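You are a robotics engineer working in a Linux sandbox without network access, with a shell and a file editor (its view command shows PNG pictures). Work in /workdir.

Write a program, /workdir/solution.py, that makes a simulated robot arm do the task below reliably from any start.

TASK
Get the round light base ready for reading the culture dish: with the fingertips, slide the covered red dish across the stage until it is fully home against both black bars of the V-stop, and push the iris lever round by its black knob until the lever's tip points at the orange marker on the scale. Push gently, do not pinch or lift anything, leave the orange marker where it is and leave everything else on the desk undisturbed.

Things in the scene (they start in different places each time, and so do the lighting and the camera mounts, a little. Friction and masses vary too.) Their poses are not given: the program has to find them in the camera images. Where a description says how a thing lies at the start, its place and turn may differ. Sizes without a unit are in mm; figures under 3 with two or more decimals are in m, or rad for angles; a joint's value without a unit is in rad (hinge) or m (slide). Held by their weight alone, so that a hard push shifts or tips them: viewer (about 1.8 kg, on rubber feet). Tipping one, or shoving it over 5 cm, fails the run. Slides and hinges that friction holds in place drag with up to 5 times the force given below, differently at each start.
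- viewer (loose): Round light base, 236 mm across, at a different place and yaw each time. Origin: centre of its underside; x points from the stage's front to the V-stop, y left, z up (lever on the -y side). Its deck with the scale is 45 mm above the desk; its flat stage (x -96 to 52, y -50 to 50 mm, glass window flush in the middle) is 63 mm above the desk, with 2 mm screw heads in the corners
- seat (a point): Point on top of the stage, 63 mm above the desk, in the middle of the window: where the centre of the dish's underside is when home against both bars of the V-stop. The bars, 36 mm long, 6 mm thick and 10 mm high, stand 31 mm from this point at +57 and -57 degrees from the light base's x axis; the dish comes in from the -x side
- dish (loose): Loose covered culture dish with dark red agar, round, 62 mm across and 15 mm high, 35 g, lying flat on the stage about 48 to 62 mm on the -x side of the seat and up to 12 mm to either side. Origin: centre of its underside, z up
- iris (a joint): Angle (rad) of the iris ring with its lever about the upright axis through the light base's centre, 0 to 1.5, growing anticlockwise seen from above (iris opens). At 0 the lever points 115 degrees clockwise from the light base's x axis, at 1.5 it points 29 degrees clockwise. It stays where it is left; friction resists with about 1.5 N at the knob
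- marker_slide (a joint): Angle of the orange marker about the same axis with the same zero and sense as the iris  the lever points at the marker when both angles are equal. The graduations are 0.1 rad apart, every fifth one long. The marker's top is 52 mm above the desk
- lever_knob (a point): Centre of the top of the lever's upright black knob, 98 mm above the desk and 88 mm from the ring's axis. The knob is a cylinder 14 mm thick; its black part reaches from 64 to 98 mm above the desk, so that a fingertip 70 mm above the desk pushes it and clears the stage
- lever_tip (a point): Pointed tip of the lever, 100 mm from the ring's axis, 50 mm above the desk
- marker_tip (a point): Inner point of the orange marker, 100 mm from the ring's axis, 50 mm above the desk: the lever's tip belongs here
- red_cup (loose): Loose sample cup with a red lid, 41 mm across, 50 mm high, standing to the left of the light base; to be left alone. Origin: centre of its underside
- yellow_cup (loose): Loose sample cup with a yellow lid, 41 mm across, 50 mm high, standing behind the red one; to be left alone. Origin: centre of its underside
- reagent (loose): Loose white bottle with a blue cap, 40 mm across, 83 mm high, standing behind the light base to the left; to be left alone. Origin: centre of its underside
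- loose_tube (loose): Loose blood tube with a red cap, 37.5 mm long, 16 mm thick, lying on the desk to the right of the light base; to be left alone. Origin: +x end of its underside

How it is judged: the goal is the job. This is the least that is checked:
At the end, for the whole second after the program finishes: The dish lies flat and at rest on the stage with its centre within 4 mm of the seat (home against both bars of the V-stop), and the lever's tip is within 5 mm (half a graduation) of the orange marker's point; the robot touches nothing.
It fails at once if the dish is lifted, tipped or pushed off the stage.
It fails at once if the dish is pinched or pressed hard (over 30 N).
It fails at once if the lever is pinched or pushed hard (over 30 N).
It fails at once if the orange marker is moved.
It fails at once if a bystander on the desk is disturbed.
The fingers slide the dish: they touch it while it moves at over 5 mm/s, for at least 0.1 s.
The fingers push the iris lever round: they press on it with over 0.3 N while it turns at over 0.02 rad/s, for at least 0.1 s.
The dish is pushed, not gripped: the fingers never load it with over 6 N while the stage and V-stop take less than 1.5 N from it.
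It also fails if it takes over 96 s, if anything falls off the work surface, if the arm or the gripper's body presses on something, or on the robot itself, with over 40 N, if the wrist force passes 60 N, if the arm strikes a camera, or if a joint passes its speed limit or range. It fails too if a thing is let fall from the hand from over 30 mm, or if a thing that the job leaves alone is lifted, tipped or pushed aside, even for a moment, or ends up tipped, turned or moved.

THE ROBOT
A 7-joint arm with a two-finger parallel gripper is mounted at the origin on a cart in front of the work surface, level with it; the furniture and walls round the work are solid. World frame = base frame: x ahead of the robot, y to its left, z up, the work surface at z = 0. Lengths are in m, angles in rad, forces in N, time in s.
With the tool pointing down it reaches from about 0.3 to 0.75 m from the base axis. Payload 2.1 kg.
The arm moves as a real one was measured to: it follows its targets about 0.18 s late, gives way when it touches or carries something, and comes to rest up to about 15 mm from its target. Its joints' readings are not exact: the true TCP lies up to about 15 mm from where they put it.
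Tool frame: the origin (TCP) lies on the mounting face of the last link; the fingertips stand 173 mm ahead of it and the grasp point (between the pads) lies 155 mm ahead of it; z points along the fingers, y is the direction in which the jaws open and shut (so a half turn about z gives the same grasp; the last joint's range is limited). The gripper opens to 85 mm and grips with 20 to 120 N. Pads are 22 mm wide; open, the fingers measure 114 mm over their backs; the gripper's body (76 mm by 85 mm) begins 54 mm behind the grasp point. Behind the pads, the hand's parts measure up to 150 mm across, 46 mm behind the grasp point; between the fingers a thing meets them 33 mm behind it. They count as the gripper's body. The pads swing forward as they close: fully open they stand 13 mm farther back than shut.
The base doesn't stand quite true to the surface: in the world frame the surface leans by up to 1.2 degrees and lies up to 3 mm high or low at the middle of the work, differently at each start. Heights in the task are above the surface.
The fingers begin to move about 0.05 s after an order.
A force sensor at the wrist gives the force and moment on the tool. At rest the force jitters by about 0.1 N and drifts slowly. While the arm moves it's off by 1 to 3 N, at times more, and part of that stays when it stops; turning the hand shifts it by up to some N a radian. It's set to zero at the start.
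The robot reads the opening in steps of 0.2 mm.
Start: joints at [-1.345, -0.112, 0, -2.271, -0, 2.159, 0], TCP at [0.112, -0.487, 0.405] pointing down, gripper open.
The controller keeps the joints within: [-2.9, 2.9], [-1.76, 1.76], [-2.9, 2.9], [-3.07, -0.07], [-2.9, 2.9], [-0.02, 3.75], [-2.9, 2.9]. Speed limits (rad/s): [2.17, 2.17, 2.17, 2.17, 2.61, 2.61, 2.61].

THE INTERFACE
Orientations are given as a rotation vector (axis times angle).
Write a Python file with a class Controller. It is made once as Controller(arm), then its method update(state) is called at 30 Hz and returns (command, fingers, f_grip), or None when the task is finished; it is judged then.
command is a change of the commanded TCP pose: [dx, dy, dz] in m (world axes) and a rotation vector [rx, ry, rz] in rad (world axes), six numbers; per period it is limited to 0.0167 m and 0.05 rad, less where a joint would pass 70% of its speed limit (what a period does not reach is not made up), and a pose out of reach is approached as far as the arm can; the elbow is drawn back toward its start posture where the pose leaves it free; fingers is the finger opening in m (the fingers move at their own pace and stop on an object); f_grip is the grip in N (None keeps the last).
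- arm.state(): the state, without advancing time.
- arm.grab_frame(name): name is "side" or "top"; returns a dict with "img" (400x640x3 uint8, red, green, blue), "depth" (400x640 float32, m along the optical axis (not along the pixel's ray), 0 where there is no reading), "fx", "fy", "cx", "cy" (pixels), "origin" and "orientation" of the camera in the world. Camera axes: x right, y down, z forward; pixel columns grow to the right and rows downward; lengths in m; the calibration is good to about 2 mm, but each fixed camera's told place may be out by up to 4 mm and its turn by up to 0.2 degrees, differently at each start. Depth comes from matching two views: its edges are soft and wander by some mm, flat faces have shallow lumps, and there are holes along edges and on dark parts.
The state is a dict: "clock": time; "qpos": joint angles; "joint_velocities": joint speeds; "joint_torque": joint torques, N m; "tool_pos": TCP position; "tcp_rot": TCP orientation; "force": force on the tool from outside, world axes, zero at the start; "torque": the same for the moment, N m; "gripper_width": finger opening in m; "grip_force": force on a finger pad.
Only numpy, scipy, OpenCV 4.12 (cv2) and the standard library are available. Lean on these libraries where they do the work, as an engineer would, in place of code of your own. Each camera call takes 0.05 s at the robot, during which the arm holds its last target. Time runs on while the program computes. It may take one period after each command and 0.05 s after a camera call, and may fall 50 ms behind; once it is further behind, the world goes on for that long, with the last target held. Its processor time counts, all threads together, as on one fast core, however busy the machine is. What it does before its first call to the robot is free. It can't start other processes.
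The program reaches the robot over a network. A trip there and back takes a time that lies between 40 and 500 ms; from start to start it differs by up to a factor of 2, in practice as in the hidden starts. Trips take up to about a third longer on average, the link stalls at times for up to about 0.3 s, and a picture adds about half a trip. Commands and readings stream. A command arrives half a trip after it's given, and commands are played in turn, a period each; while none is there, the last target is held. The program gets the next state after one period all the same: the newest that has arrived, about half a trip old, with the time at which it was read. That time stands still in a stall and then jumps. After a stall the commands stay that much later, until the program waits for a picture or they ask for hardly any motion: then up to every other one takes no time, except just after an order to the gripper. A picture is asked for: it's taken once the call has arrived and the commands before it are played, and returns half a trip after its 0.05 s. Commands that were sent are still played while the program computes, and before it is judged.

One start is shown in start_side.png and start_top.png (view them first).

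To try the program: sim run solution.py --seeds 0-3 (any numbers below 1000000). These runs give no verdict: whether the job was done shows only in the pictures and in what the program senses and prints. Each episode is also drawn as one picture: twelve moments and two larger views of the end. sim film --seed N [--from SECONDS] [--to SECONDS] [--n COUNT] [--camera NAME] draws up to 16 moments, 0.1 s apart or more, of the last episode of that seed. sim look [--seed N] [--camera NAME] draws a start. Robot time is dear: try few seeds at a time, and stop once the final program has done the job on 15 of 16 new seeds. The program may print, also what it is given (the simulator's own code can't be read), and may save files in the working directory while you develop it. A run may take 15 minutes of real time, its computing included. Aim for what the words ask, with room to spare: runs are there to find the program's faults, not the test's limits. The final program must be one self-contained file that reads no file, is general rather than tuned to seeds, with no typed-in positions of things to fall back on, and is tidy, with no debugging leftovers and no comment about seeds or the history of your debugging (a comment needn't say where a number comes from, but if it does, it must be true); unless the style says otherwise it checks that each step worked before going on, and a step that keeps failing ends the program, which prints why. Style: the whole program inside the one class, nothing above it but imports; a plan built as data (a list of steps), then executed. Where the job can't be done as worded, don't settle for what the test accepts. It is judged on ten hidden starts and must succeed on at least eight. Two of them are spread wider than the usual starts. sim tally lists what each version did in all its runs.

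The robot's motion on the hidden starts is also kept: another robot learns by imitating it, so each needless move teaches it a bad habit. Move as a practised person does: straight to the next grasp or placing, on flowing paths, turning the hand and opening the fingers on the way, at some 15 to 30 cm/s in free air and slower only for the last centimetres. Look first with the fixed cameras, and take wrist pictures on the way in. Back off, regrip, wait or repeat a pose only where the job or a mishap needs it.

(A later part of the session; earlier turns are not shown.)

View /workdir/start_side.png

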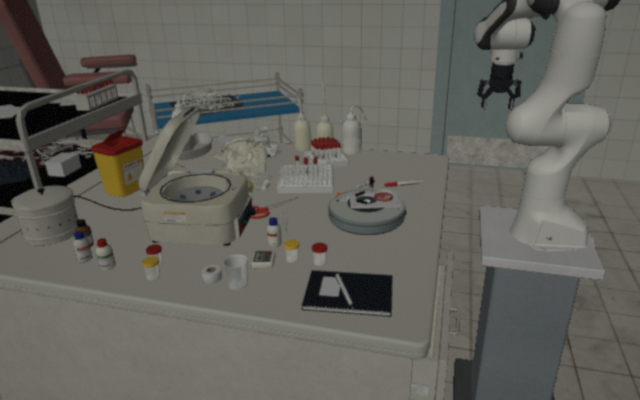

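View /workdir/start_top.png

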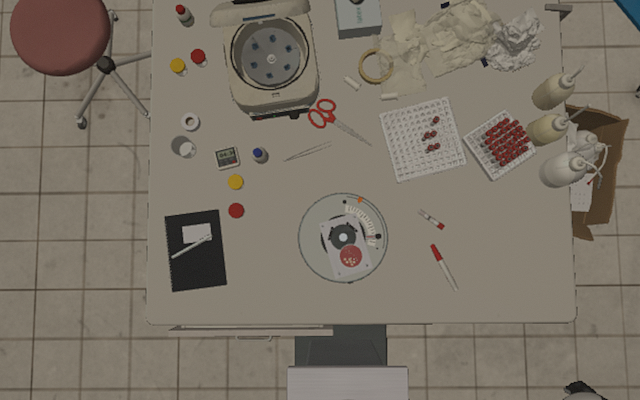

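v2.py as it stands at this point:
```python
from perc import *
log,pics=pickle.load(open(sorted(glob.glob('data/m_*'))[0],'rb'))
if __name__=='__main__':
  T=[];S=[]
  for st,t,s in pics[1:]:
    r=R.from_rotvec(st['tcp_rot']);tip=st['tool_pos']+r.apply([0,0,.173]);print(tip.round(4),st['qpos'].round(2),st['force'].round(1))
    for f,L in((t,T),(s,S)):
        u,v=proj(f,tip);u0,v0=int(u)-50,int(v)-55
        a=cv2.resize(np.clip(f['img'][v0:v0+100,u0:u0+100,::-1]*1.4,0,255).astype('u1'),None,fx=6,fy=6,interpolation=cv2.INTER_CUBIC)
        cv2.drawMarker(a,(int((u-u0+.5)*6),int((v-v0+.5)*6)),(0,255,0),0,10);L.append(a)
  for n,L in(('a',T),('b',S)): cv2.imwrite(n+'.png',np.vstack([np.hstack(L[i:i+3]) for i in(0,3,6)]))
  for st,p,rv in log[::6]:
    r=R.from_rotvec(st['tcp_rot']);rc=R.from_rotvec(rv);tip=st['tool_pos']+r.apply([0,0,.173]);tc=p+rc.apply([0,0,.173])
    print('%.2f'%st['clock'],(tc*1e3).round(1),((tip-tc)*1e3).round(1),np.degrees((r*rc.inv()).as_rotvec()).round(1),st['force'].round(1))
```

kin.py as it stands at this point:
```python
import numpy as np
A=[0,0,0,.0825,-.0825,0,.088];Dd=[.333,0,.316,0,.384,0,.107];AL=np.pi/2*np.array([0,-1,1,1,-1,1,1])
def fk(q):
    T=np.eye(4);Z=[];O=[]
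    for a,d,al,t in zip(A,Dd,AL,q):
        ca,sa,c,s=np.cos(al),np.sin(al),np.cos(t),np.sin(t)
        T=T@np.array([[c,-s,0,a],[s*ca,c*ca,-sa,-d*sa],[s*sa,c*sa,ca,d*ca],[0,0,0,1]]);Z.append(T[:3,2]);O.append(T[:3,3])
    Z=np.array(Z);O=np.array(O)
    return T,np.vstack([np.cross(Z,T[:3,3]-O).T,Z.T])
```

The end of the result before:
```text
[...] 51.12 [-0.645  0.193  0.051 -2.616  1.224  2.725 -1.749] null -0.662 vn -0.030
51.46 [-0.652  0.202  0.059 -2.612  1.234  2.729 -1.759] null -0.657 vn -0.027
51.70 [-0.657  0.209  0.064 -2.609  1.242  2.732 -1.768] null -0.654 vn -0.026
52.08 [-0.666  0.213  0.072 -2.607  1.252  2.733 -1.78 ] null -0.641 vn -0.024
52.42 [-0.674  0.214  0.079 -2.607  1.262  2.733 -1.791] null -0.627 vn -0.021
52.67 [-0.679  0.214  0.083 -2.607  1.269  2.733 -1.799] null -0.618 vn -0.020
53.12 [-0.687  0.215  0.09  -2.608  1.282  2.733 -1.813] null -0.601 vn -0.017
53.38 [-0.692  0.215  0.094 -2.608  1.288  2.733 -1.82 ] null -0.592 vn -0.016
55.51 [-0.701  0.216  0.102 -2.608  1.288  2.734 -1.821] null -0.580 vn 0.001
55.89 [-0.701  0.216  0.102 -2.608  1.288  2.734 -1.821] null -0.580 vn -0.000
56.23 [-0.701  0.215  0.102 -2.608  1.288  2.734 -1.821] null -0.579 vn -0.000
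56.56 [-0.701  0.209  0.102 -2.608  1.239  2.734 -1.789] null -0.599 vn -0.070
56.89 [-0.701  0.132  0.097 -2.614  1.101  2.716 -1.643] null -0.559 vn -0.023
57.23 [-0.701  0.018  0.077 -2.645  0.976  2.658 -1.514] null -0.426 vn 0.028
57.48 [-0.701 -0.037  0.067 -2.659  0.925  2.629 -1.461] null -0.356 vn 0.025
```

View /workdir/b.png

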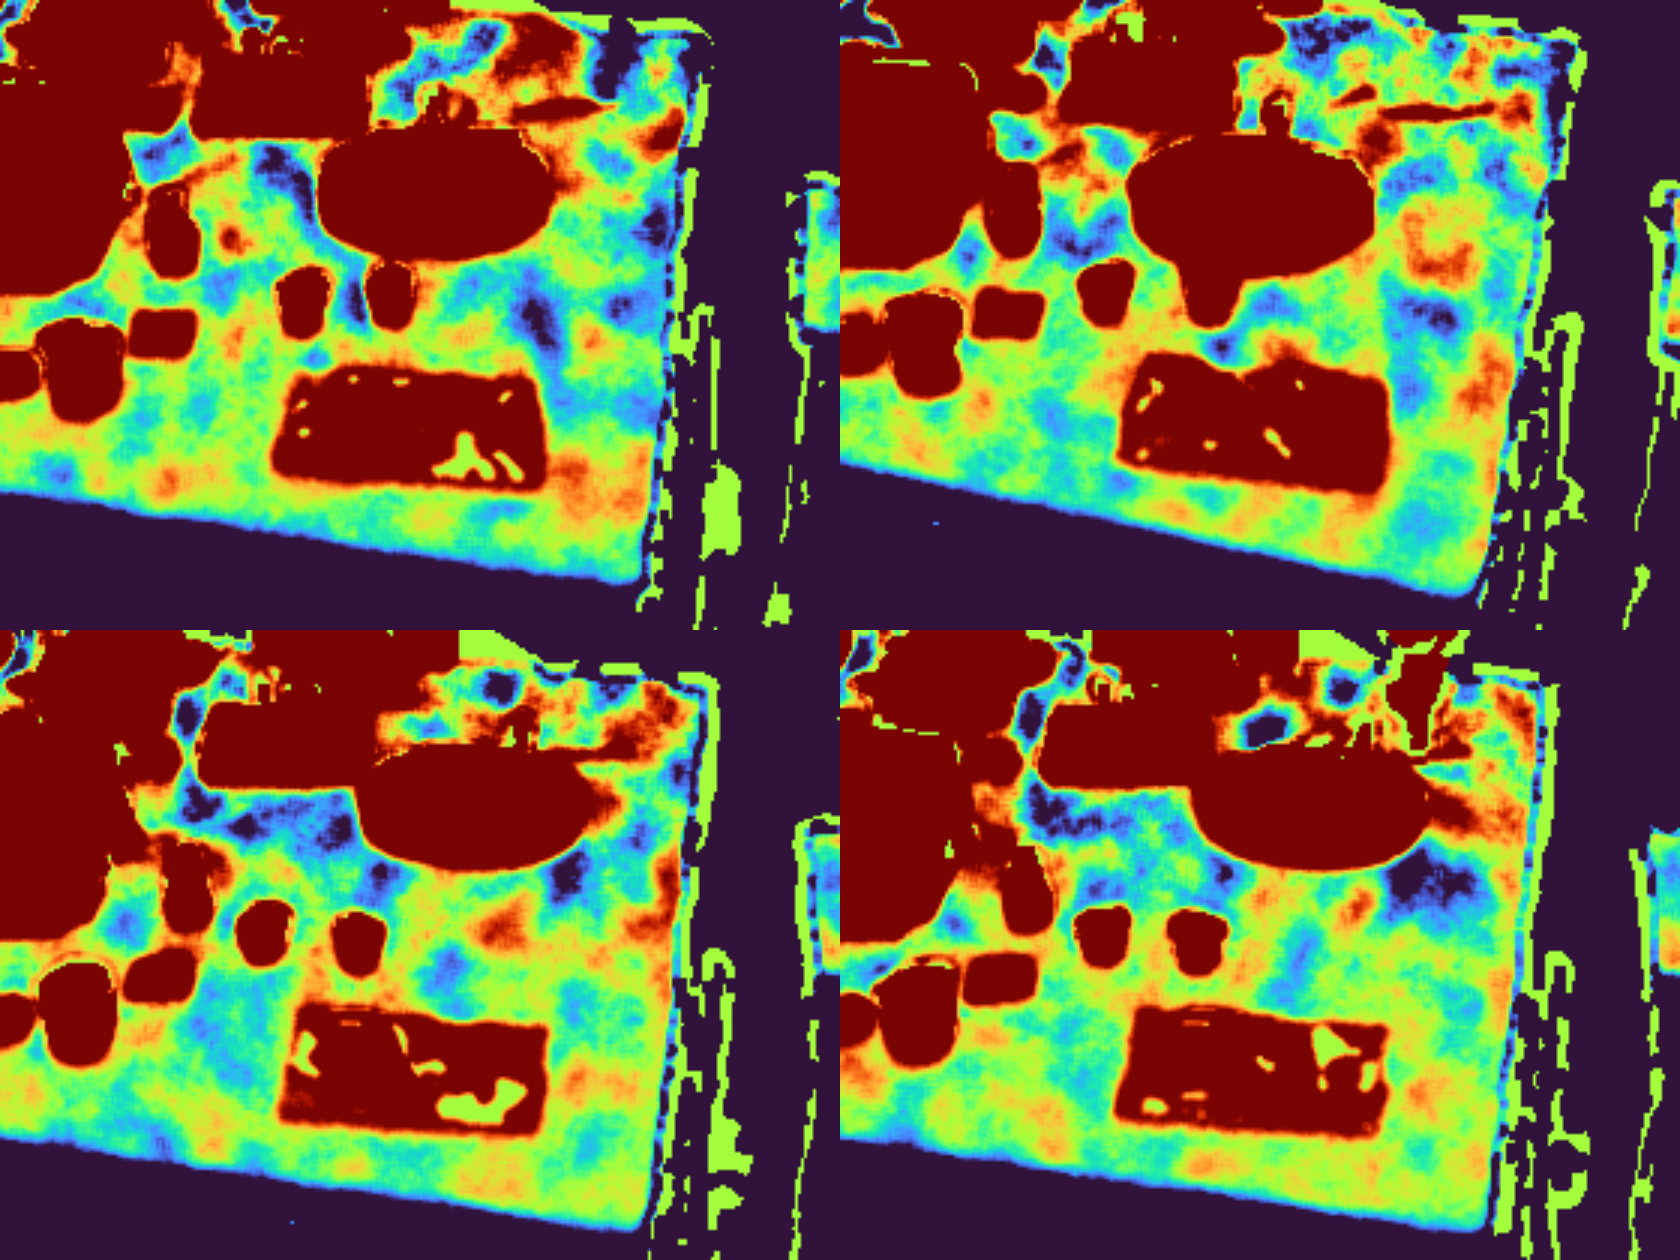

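```bash
cd /workdir; cat > idn.py <<'E'
from v2 import *
from kin import *
np.set_printoptions(linewidth=200,suppress=True,precision=4)
q0=np.array([-1.345,-.112,0,-2.271,0,2.159,0])
# Cartesian error at samples where the command has been constant for long, or at pictures
clock=np.array([s['clock'] for s,_,_ in log]);Q=np.array([s['qpos'] for s,_,_ in log]);V=np.array([s['joint_velocities'] for s,_,_ in log]);TQ=np.array([s['joint_torque'] for s,_,_ in log])
def qcmd(k):
    q=q0.copy();out=[];T0=fk(q0)[0];dp=T0[:3,3]-log[0][0]['tool_pos'];dr=R.from_matrix(T0[:3,:3])*R.from_rotvec(log[0][0]['tcp_rot']).inv()
    for s,p,rv in log:
        for it in range(2):
            T,J=fk(q);e=np.r_[p+dp-T[:3,3],(R.from_rotvec(rv)*dr*R.from_matrix(T[:3,:3]).inv()).as_rotvec()];Jp=np.linalg.pinv(J)
            q=q+Jp@e+(it==0)*k*(np.eye(7)-Jp@J)@(q0-q)
        out.append(q)
    return np.array(out)
idx=[np.searchsorted(clock,st['clock']-.01)-1 for st,_,_ in pics[1:]]
for k in(0,.002,.005,.01,.02,.05):
    qc=qcmd(k);print(k,[qc[i][0].round(2) for i in idx])
print([st['qpos'][0].round(2) for st,_,_ in pics[1:]])
# same, with the free coordinate taken from the readings
for (st,_,_),i in zip(pics[1:],idx):
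    T,J=fk(st['qpos']);_,p,rv=log[i];e=np.r_[p-T[:3,3],(R.from_rotvec(rv)*R.from_matrix(T[:3,:3]).inv()).as_rotvec()]
    print(np.linalg.pinv(J)@e, np.sign(Q[i+1]-Q[i-12])*(abs(Q[i+1]-Q[i-12])>.001))
E
python3 idn.py
```

```text
0 [np.float64(-0.67), np.float64(-0.6), np.float64(-0.7), np.float64(-0.33), np.float64(-0.56), np.float64(-0.62), np.float64(-0.59), np.float64(-0.75), np.float64(-0.76)]
0.002 [np.float64(-0.67), np.float64(-0.61), np.float64(-0.73), np.float64(-0.34), np.float64(-0.59), np.float64(-0.67), np.float64(-0.68), np.float64(-0.93), np.float64(-1.0)]
0.005 [np.float64(-0.66), np.float64(-0.62), np.float64(-0.75), np.float64(-0.35), np.float64(-0.61), np.float64(-0.7), np.float64(-0.76), np.float64(-1.02), np.float64(-1.15)]
0.01 [np.float64(-0.66), np.float64(-0.64), np.float64(-0.78), np.float64(-0.34), np.float64(-0.63), np.float64(-0.73), np.float64(-0.83), np.float64(-1.06), np.float64(-1.28)]
0.02 [np.float64(-0.65), np.float64(-0.67), np.float64(-0.8), np.float64(-0.32), np.float64(-0.67), np.float64(-0.76), np.float64(-0.92), np.float64(-1.07), np.float64(-1.54)]
0.05 [np.float64(-0.65), np.float64(-0.7), np.float64(-0.81), np.float64(-0.26), np.float64(-0.71), np.float64(-0.77), np.float64(-1.02), np.float64(-1.15), np.float64(-1.81)]
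[np.float64(-0.36), np.float64(-0.19), np.float64(-0.23), np.float64(-0.05), np.float64(-0.02), np.float64(-0.17), np.float64(-0.27), np.float64(-0.59), np.float64(-0.7)]
[-0.0072  0.0211  0.01    0.0186 -0.0184  0.0098  0.0302] [ 1.  1. -1.  1. -1.  1.  1.]
[ 0.0044  0.0139 -0.0067  0.0165  0.0227 -0.0164 -0.0272] [ 1.  1. -1.  0.  1. -1. -1.]
[ 0.0011  0.0117 -0.0019  0.0175  0.0143 -0.0161  0.0139] [-0.  0.  0.  0.  1. -0.  1.]
[ 0.0066 -0.0275 -0.0078 -0.0182 -0.0039  0.0126 -0.0208] [ 1. -1. -1. -1. -1.  1. -1.]
[ 0.0022  0.0122 -0.003   0.0244  0.0285 -0.0214 -0.037 ] [-1.  1.  1.  1.  1. -1. -1.]
[ 0.0007 -0.0152 -0.0074  0.0076  0.0188 -0.0233 -0.0285] [-1. -1.  1.  1.  1. -1. -1.]
[-0.0039  0.0123 -0.0039  0.0226 -0.017  -0.0165 -0.0104] [-1.  1.  1.  1. -1. -0. -1.]
[-0.0014  0.0173  0.0029  0.0167  0.0223  0.0162 -0.0303] [-1.  1.  1.  1.  1.  1. -1.]
[ 0.0041  0.0668  0.0074  0.0415  0.0343  0.0369 -0.0426] [-1.  0.  1. -0.  1.  0. -1.]
```

```bash
cd /workdir; time (for s in $(seq 100 135); do sim look --seed $s --camera top >/dev/null; done); python3 - <<'E'
import cv2,numpy as np
L=[cv2.resize(cv2.imread(f'pics/look_{s}.png')[150:310,230:430],None,fx=1.6,fy=1.6,interpolation=cv2.INTER_CUBIC) for s in range(100,136)]
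cv2.imwrite('a.png',np.vstack([np.hstack(L[i:i+6]) for i in range(0,36,6)]))
E
sim tally
```

View /workdir/a.png

```text
version 1, probe.py: 6 runs, on seeds 0-5; peak wrist force 0 N, highest fall 0 mm, largest shift of a thing to be left alone 0 mm
version 2, probe2.py: 1 runs, on seeds 0; peak wrist force 18 N, highest fall 0 mm, largest shift of a thing to be left alone 0 mm
The program as it stands hasn't run.

real	1m37.276s
user	0m0.837s
sys	0m0.214s
[ WARN:0@0.007] global loadsave.cpp:275 findDecoder imread_('pics/look_100.png'): can't open/read file: check file path/integrity
Traceback (most recent call last):
  File "<stdin>", line 2, in <module>
TypeError: 'NoneType' object is not subscriptable
```

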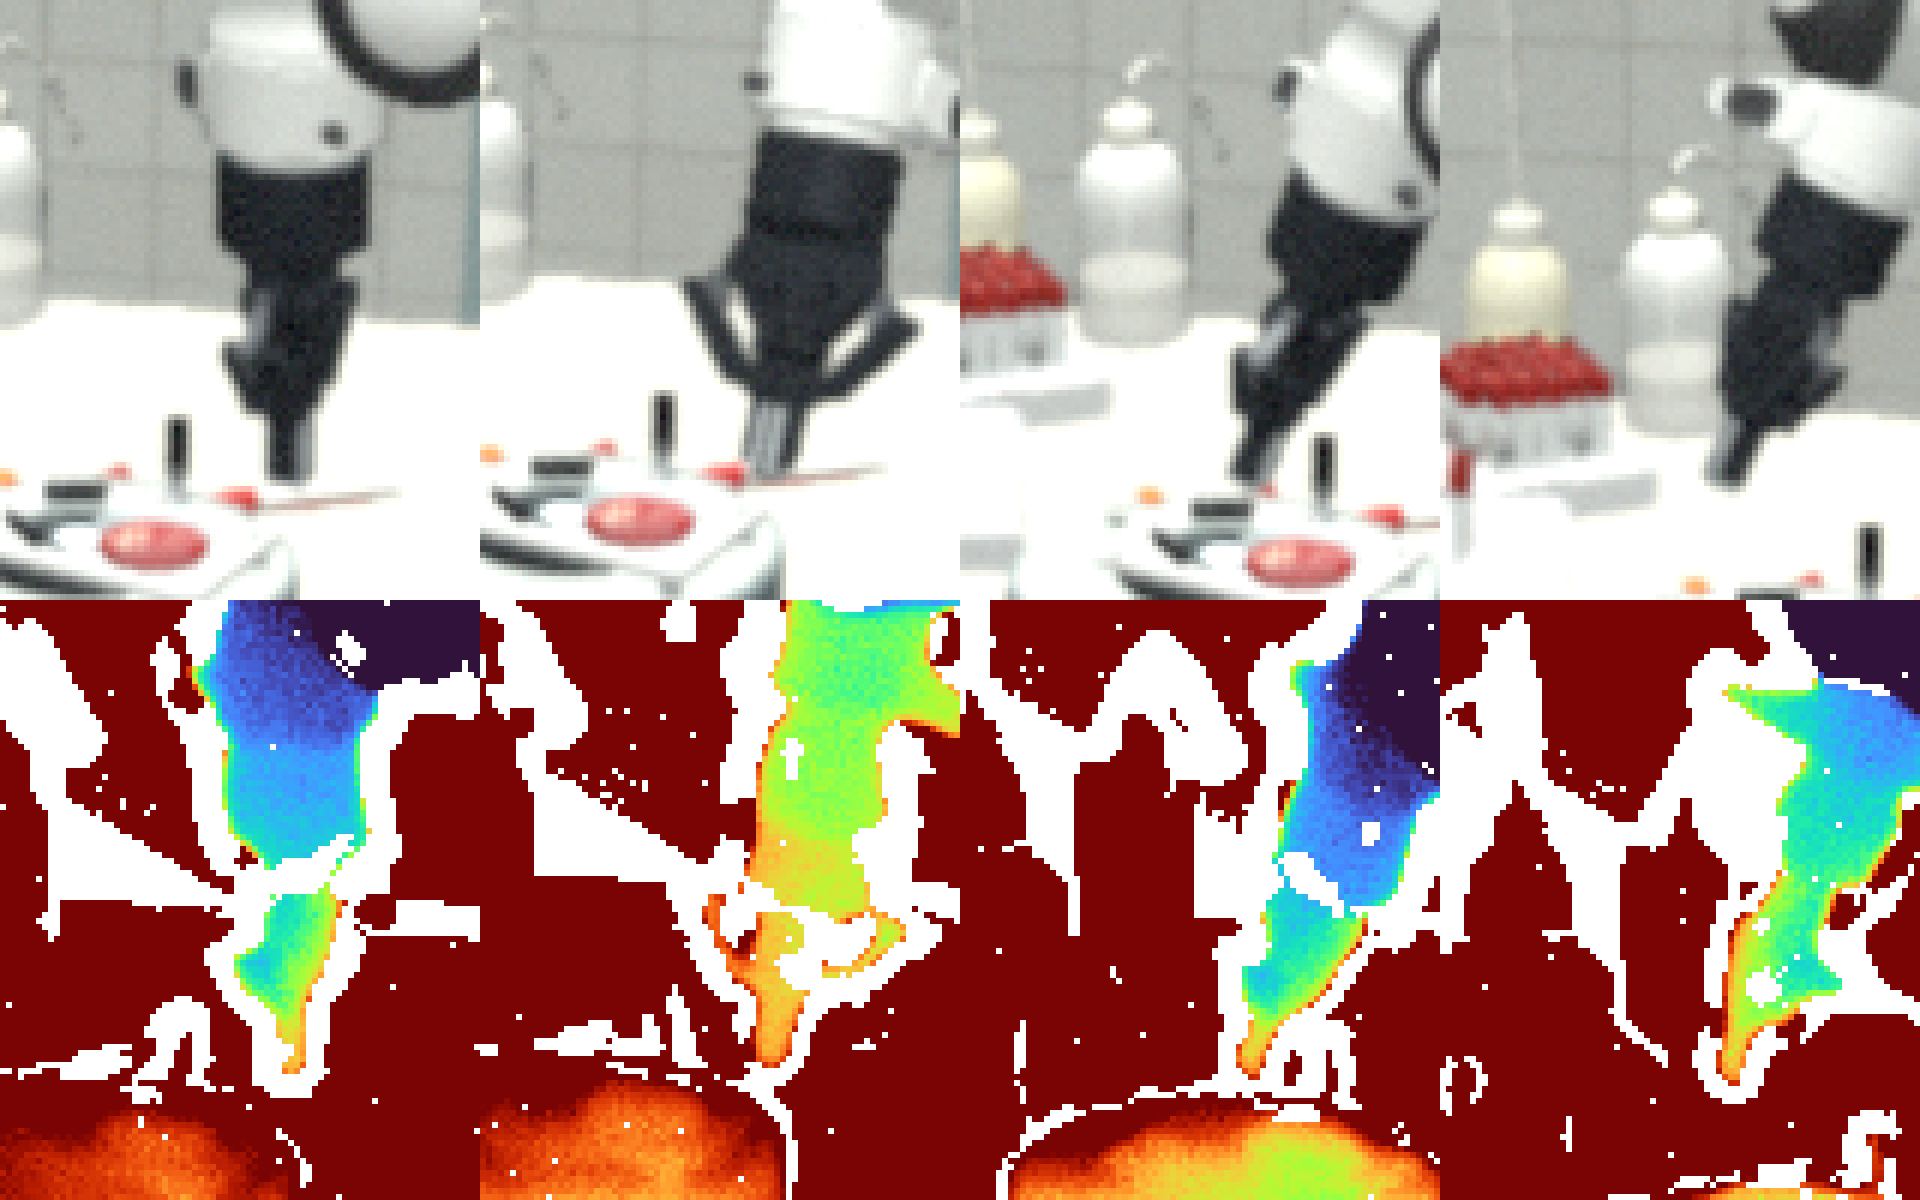

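```bash
cd /workdir; ls pics | tr '\n' ' '; python3 - <<'E'
import cv2,numpy as np
L=[cv2.resize(cv2.imread(f'pics/look_{s}.png')[150:310,230:430],None,fx=1.6,fy=1.6,interpolation=cv2.INTER_CUBIC) for s in range(2,38)]
cv2.imwrite('a.png',np.vstack([np.hstack(L[i:i+6]) for i in range(0,36,6)]))
E
```

View /workdir/a.png

```text
film_7_0.png look_1.png look_10.png look_11.png look_12.png look_13.png look_14.png look_15.png look_16.png look_17.png look_18.png look_19.png look_2.png look_20.png look_21.png look_22.png look_23.png look_24.png look_25.png look_26.png look_27.png look_28.png look_29.png look_3.png look_30.png look_31.png look_32.png look_33.png look_34.png look_35.png look_36.png look_37.png look_4.png look_5.png look_6.png look_7.png look_8.png look_9.png
```

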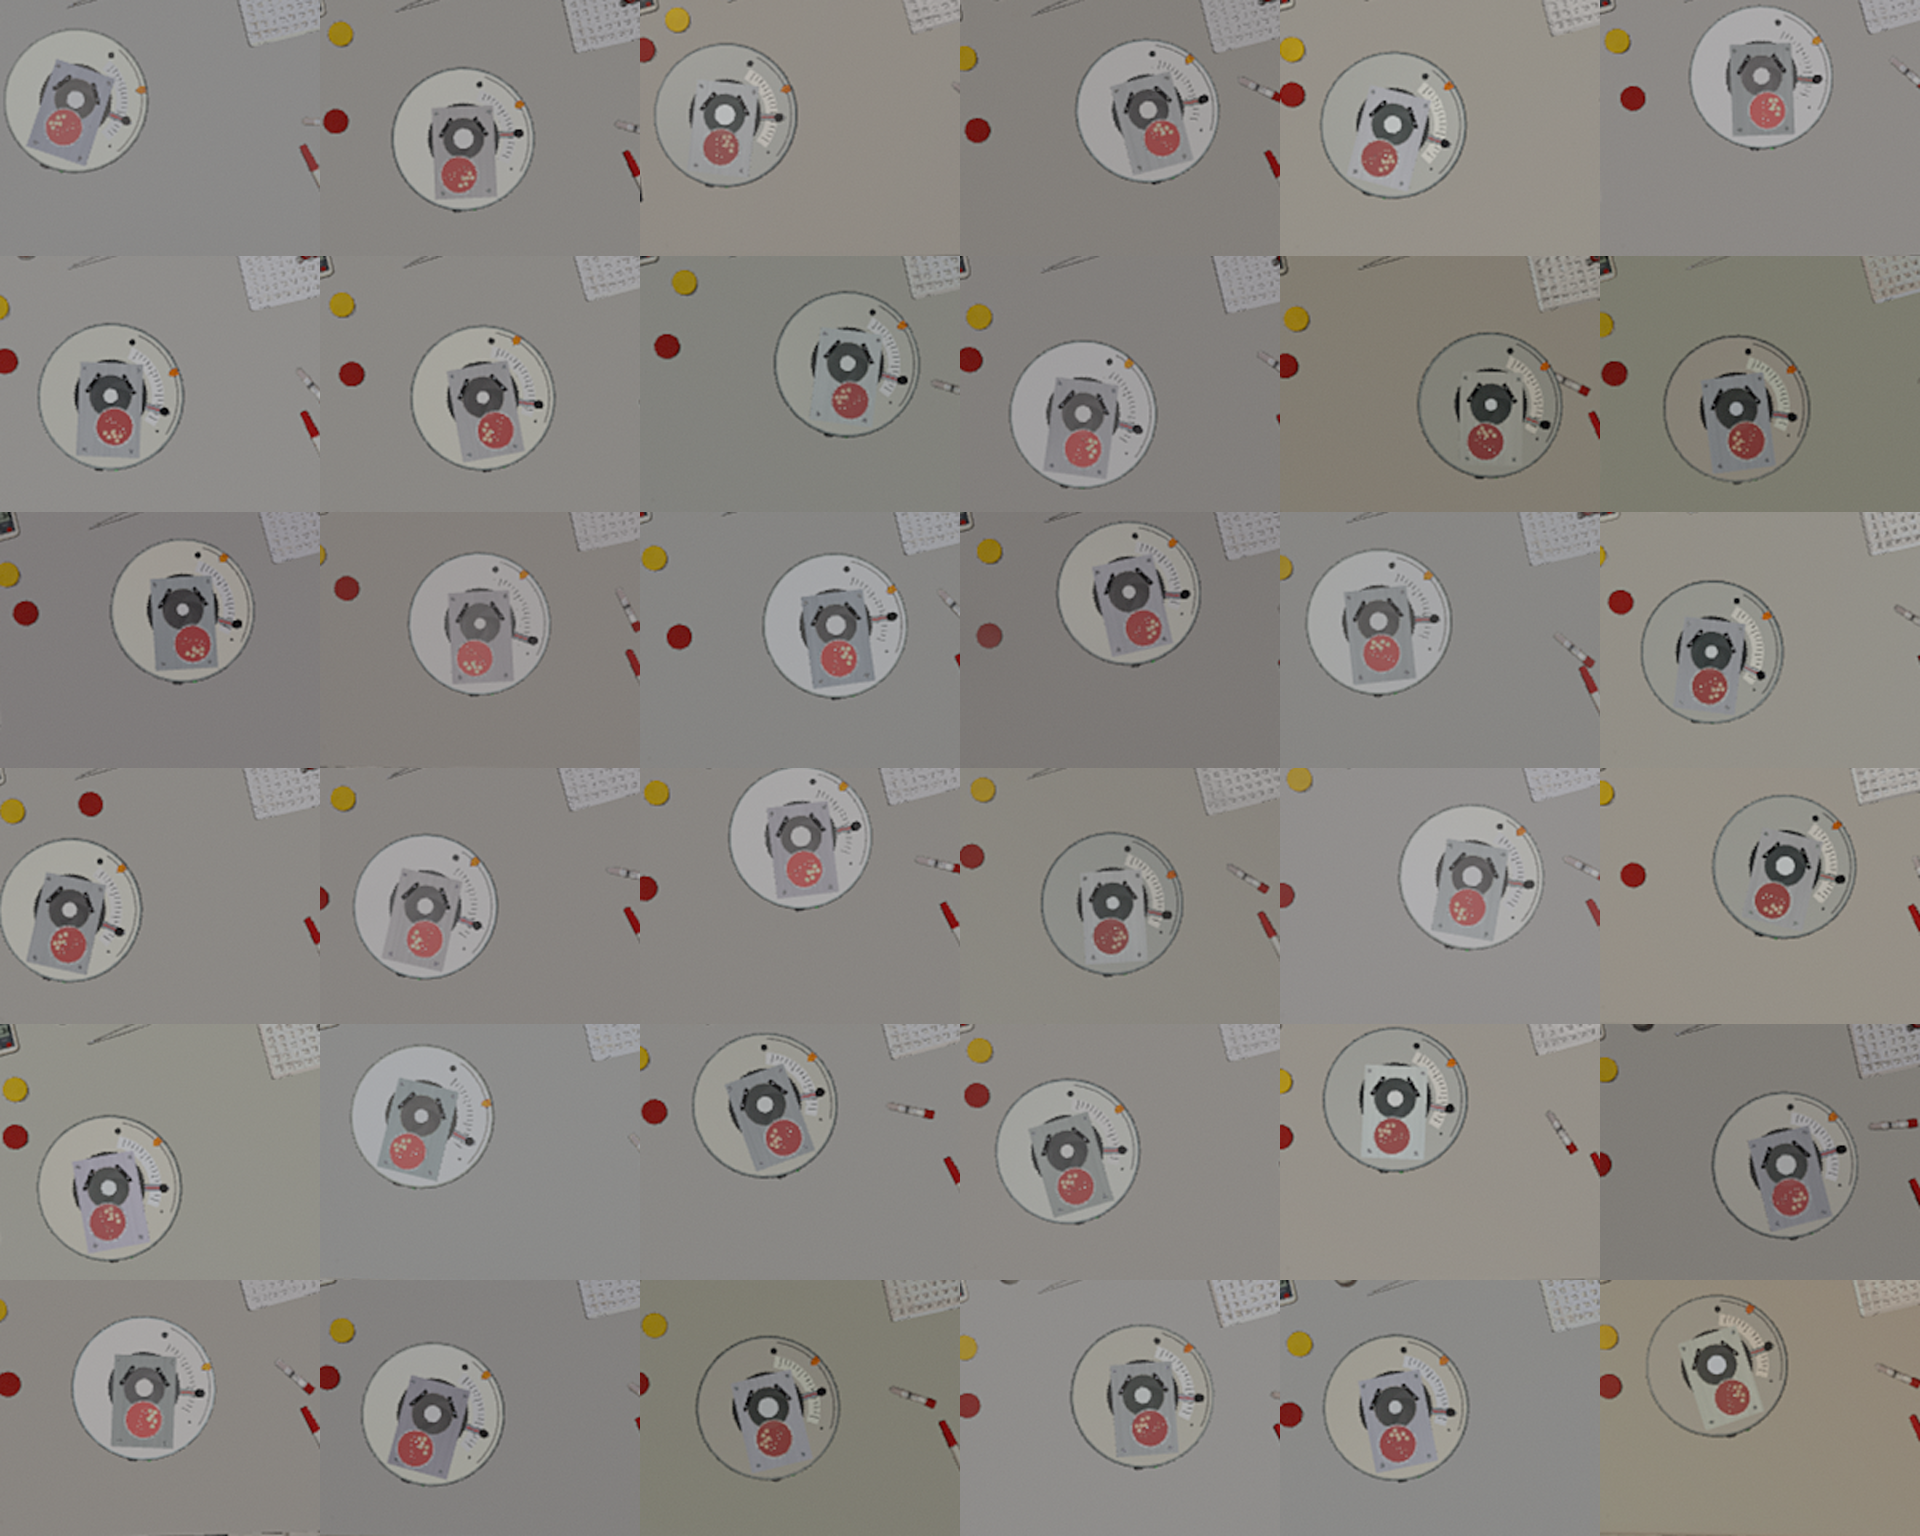

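```bash
cd /workdir; cat > idn2.py <<'E'
from v2 import *
from kin import *
np.set_printoptions(linewidth=200,suppress=True,precision=1)
clock=np.array([s['clock'] for s,_,_ in log])
idx=[np.searchsorted(clock,st['clock']-.01)-1 for st,_,_ in pics[1:-1]]
S=[(i,st) for i,(st,_,_) in zip(idx,pics[1:])]+[(i,log[i][0]) for i in [np.searchsorted(clock,t) for t in(39.7,41.7,44.3)]]
def tipJ(q):
    T,J=fk(q);J=J.copy();J[:3]+=np.cross(J[3:].T,T[:3,2]*.173).T;return T,J
Js=[np.linalg.pinv(fk(s['qpos'])[1]) for s,_,_ in log]
def res(x,show=0):
    dl=np.abs(x);s=np.zeros(7);out=[];hist=[s]
    for k in range(1,len(log)):
        tw=np.r_[log[k][1]-log[k-1][1],(R.from_rotvec(log[k][2])*R.from_rotvec(log[k-1][2]).inv()).as_rotvec()]
        s=np.clip(s+Js[k]@tw,-dl,dl);hist.append(s)
    for i,st in S:
        T,J=tipJ(st['qpos']);_,p,rv=log[i];rc=R.from_rotvec(rv)
        e=np.r_[p+rc.apply([0,0,.173])-T[:3,3]-T[:3,2]*.173,(rc*R.from_matrix(T[:3,:3]).inv()).as_rotvec()]
        w=np.array([1e3]*3+[100]*3);out.append((e-J@hist[i])*w)
        if show:print(e*w,out[-1])
    return np.ravel(out)
x=np.array([.004,.015,.004,.019,.02,.016,.025]);print(np.std(res(x,1)))
x=opt.least_squares(res,x,diff_step=.05,max_nfev=12).x;print(list(x.round(4)));print(np.std(res(x,1)))
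E
python3 idn2.py
```

```text
[ 8.1 -0.6 -0.3 -0.9 -0.5 -1.2] [13.7 -5.5  7.8 -2.2 -1.2 -0.6]
[ 4.3  2.7  0.9  1.9 -0.6  0.9] [13.2  1.4 12.5  1.5 -1.7  1. ]
[ 5.   2.4  1.9  1.9  0.7 -2. ] [16.2 -3.8 11.8 -0.4 -3.5  0.1]
[-0.9 -0.3  5.9 -1.  -2.2  2.1] [ 1.2 -3.4  4.7  1.1 -1.1 -2.6]
[ 5.2 -1.2  0.3  0.4  0.7  1.1] [ 1.1 -0.2  1.8  0.2  0.1  0.4]
[ 4.1  1.6  8.6  1.4 -2.1  1.3] [ 3.5 -2.2  3.8  0.1 -0.7  0.2]
[ 5.  -3.2  1.4 -0.5 -0.   2.2] [-0.9 -5.3  1.9 -1.3  0.7  0.9]
[ 4.3 -6.9 -2.  -1.9 -0.8  0.3] [ 5.7 -3.   2.6 -0.6 -1.   0.4]
[ 6.9 -3.2  0.9 -0.4  0.1  1.6] [ 1.2 -5.9  1.6 -1.3  0.6  0.4]
[ 7.4 -3.1  1.1 -0.2  0.3  0.8] [ 1.9 -6.2  2.  -1.3  0.5 -0.2]
[-3.4  3.7  6.7  0.9  0.2 -1.3] [ 3.  -2.7  7.6 -2.8 -0.2  2.8]
4.483888287754122
[np.float64(0.0), np.float64(0.0015), np.float64(-0.0), np.float64(0.003), np.float64(0.0248), np.float64(0.0044), np.float64(0.0285)]
[ 8.1 -0.6 -0.3 -0.9 -0.5 -1.2] [ 7.1 -2.9  0.1 -2.4 -0.1  0.1]
[ 4.3  2.7  0.9  1.9 -0.6  0.9] [3.5 1.5 1.5 1.2 0.6 0.7]
[ 5.   2.4  1.9  1.9  0.7 -2. ] [ 3.7  1.1  1.1  0.8 -0.3  1.2]
[-0.9 -0.3  5.9 -1.  -2.2  2.1] [-1.8 -1.5  5.6  1.  -1.9 -2.8]
[ 5.2 -1.2  0.3  0.4  0.7  1.1] [ 5.3 -0.1  0.6  0.2  0.5  0.6]
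[ 4.1  1.6  8.6  1.4 -2.1  1.3] [ 4.9 -0.4  9.1  0.7 -1.4  0.6]
[ 5.  -3.2  1.4 -0.5 -0.   2.2] [ 2.9 -3.2  0.4 -0.7  1.2  1.7]
[ 4.3 -6.9 -2.  -1.9 -0.8  0.3] [ 2.6 -4.7 -2.6 -1.1  0.4  0.2]
[ 6.9 -3.2  0.9 -0.4  0.1  1.6] [ 5.1 -3.5  0.1 -0.7  1.1  1.2]
[ 7.4 -3.1  1.1 -0.2  0.3  0.8] [ 5.9 -3.5  0.4 -0.6  1.   0.6]
[-3.4  3.7  6.7  0.9  0.2 -1.3] [-3.8  1.3  6.7 -1.8  0.2  3.2]
2.7005016730766607
```

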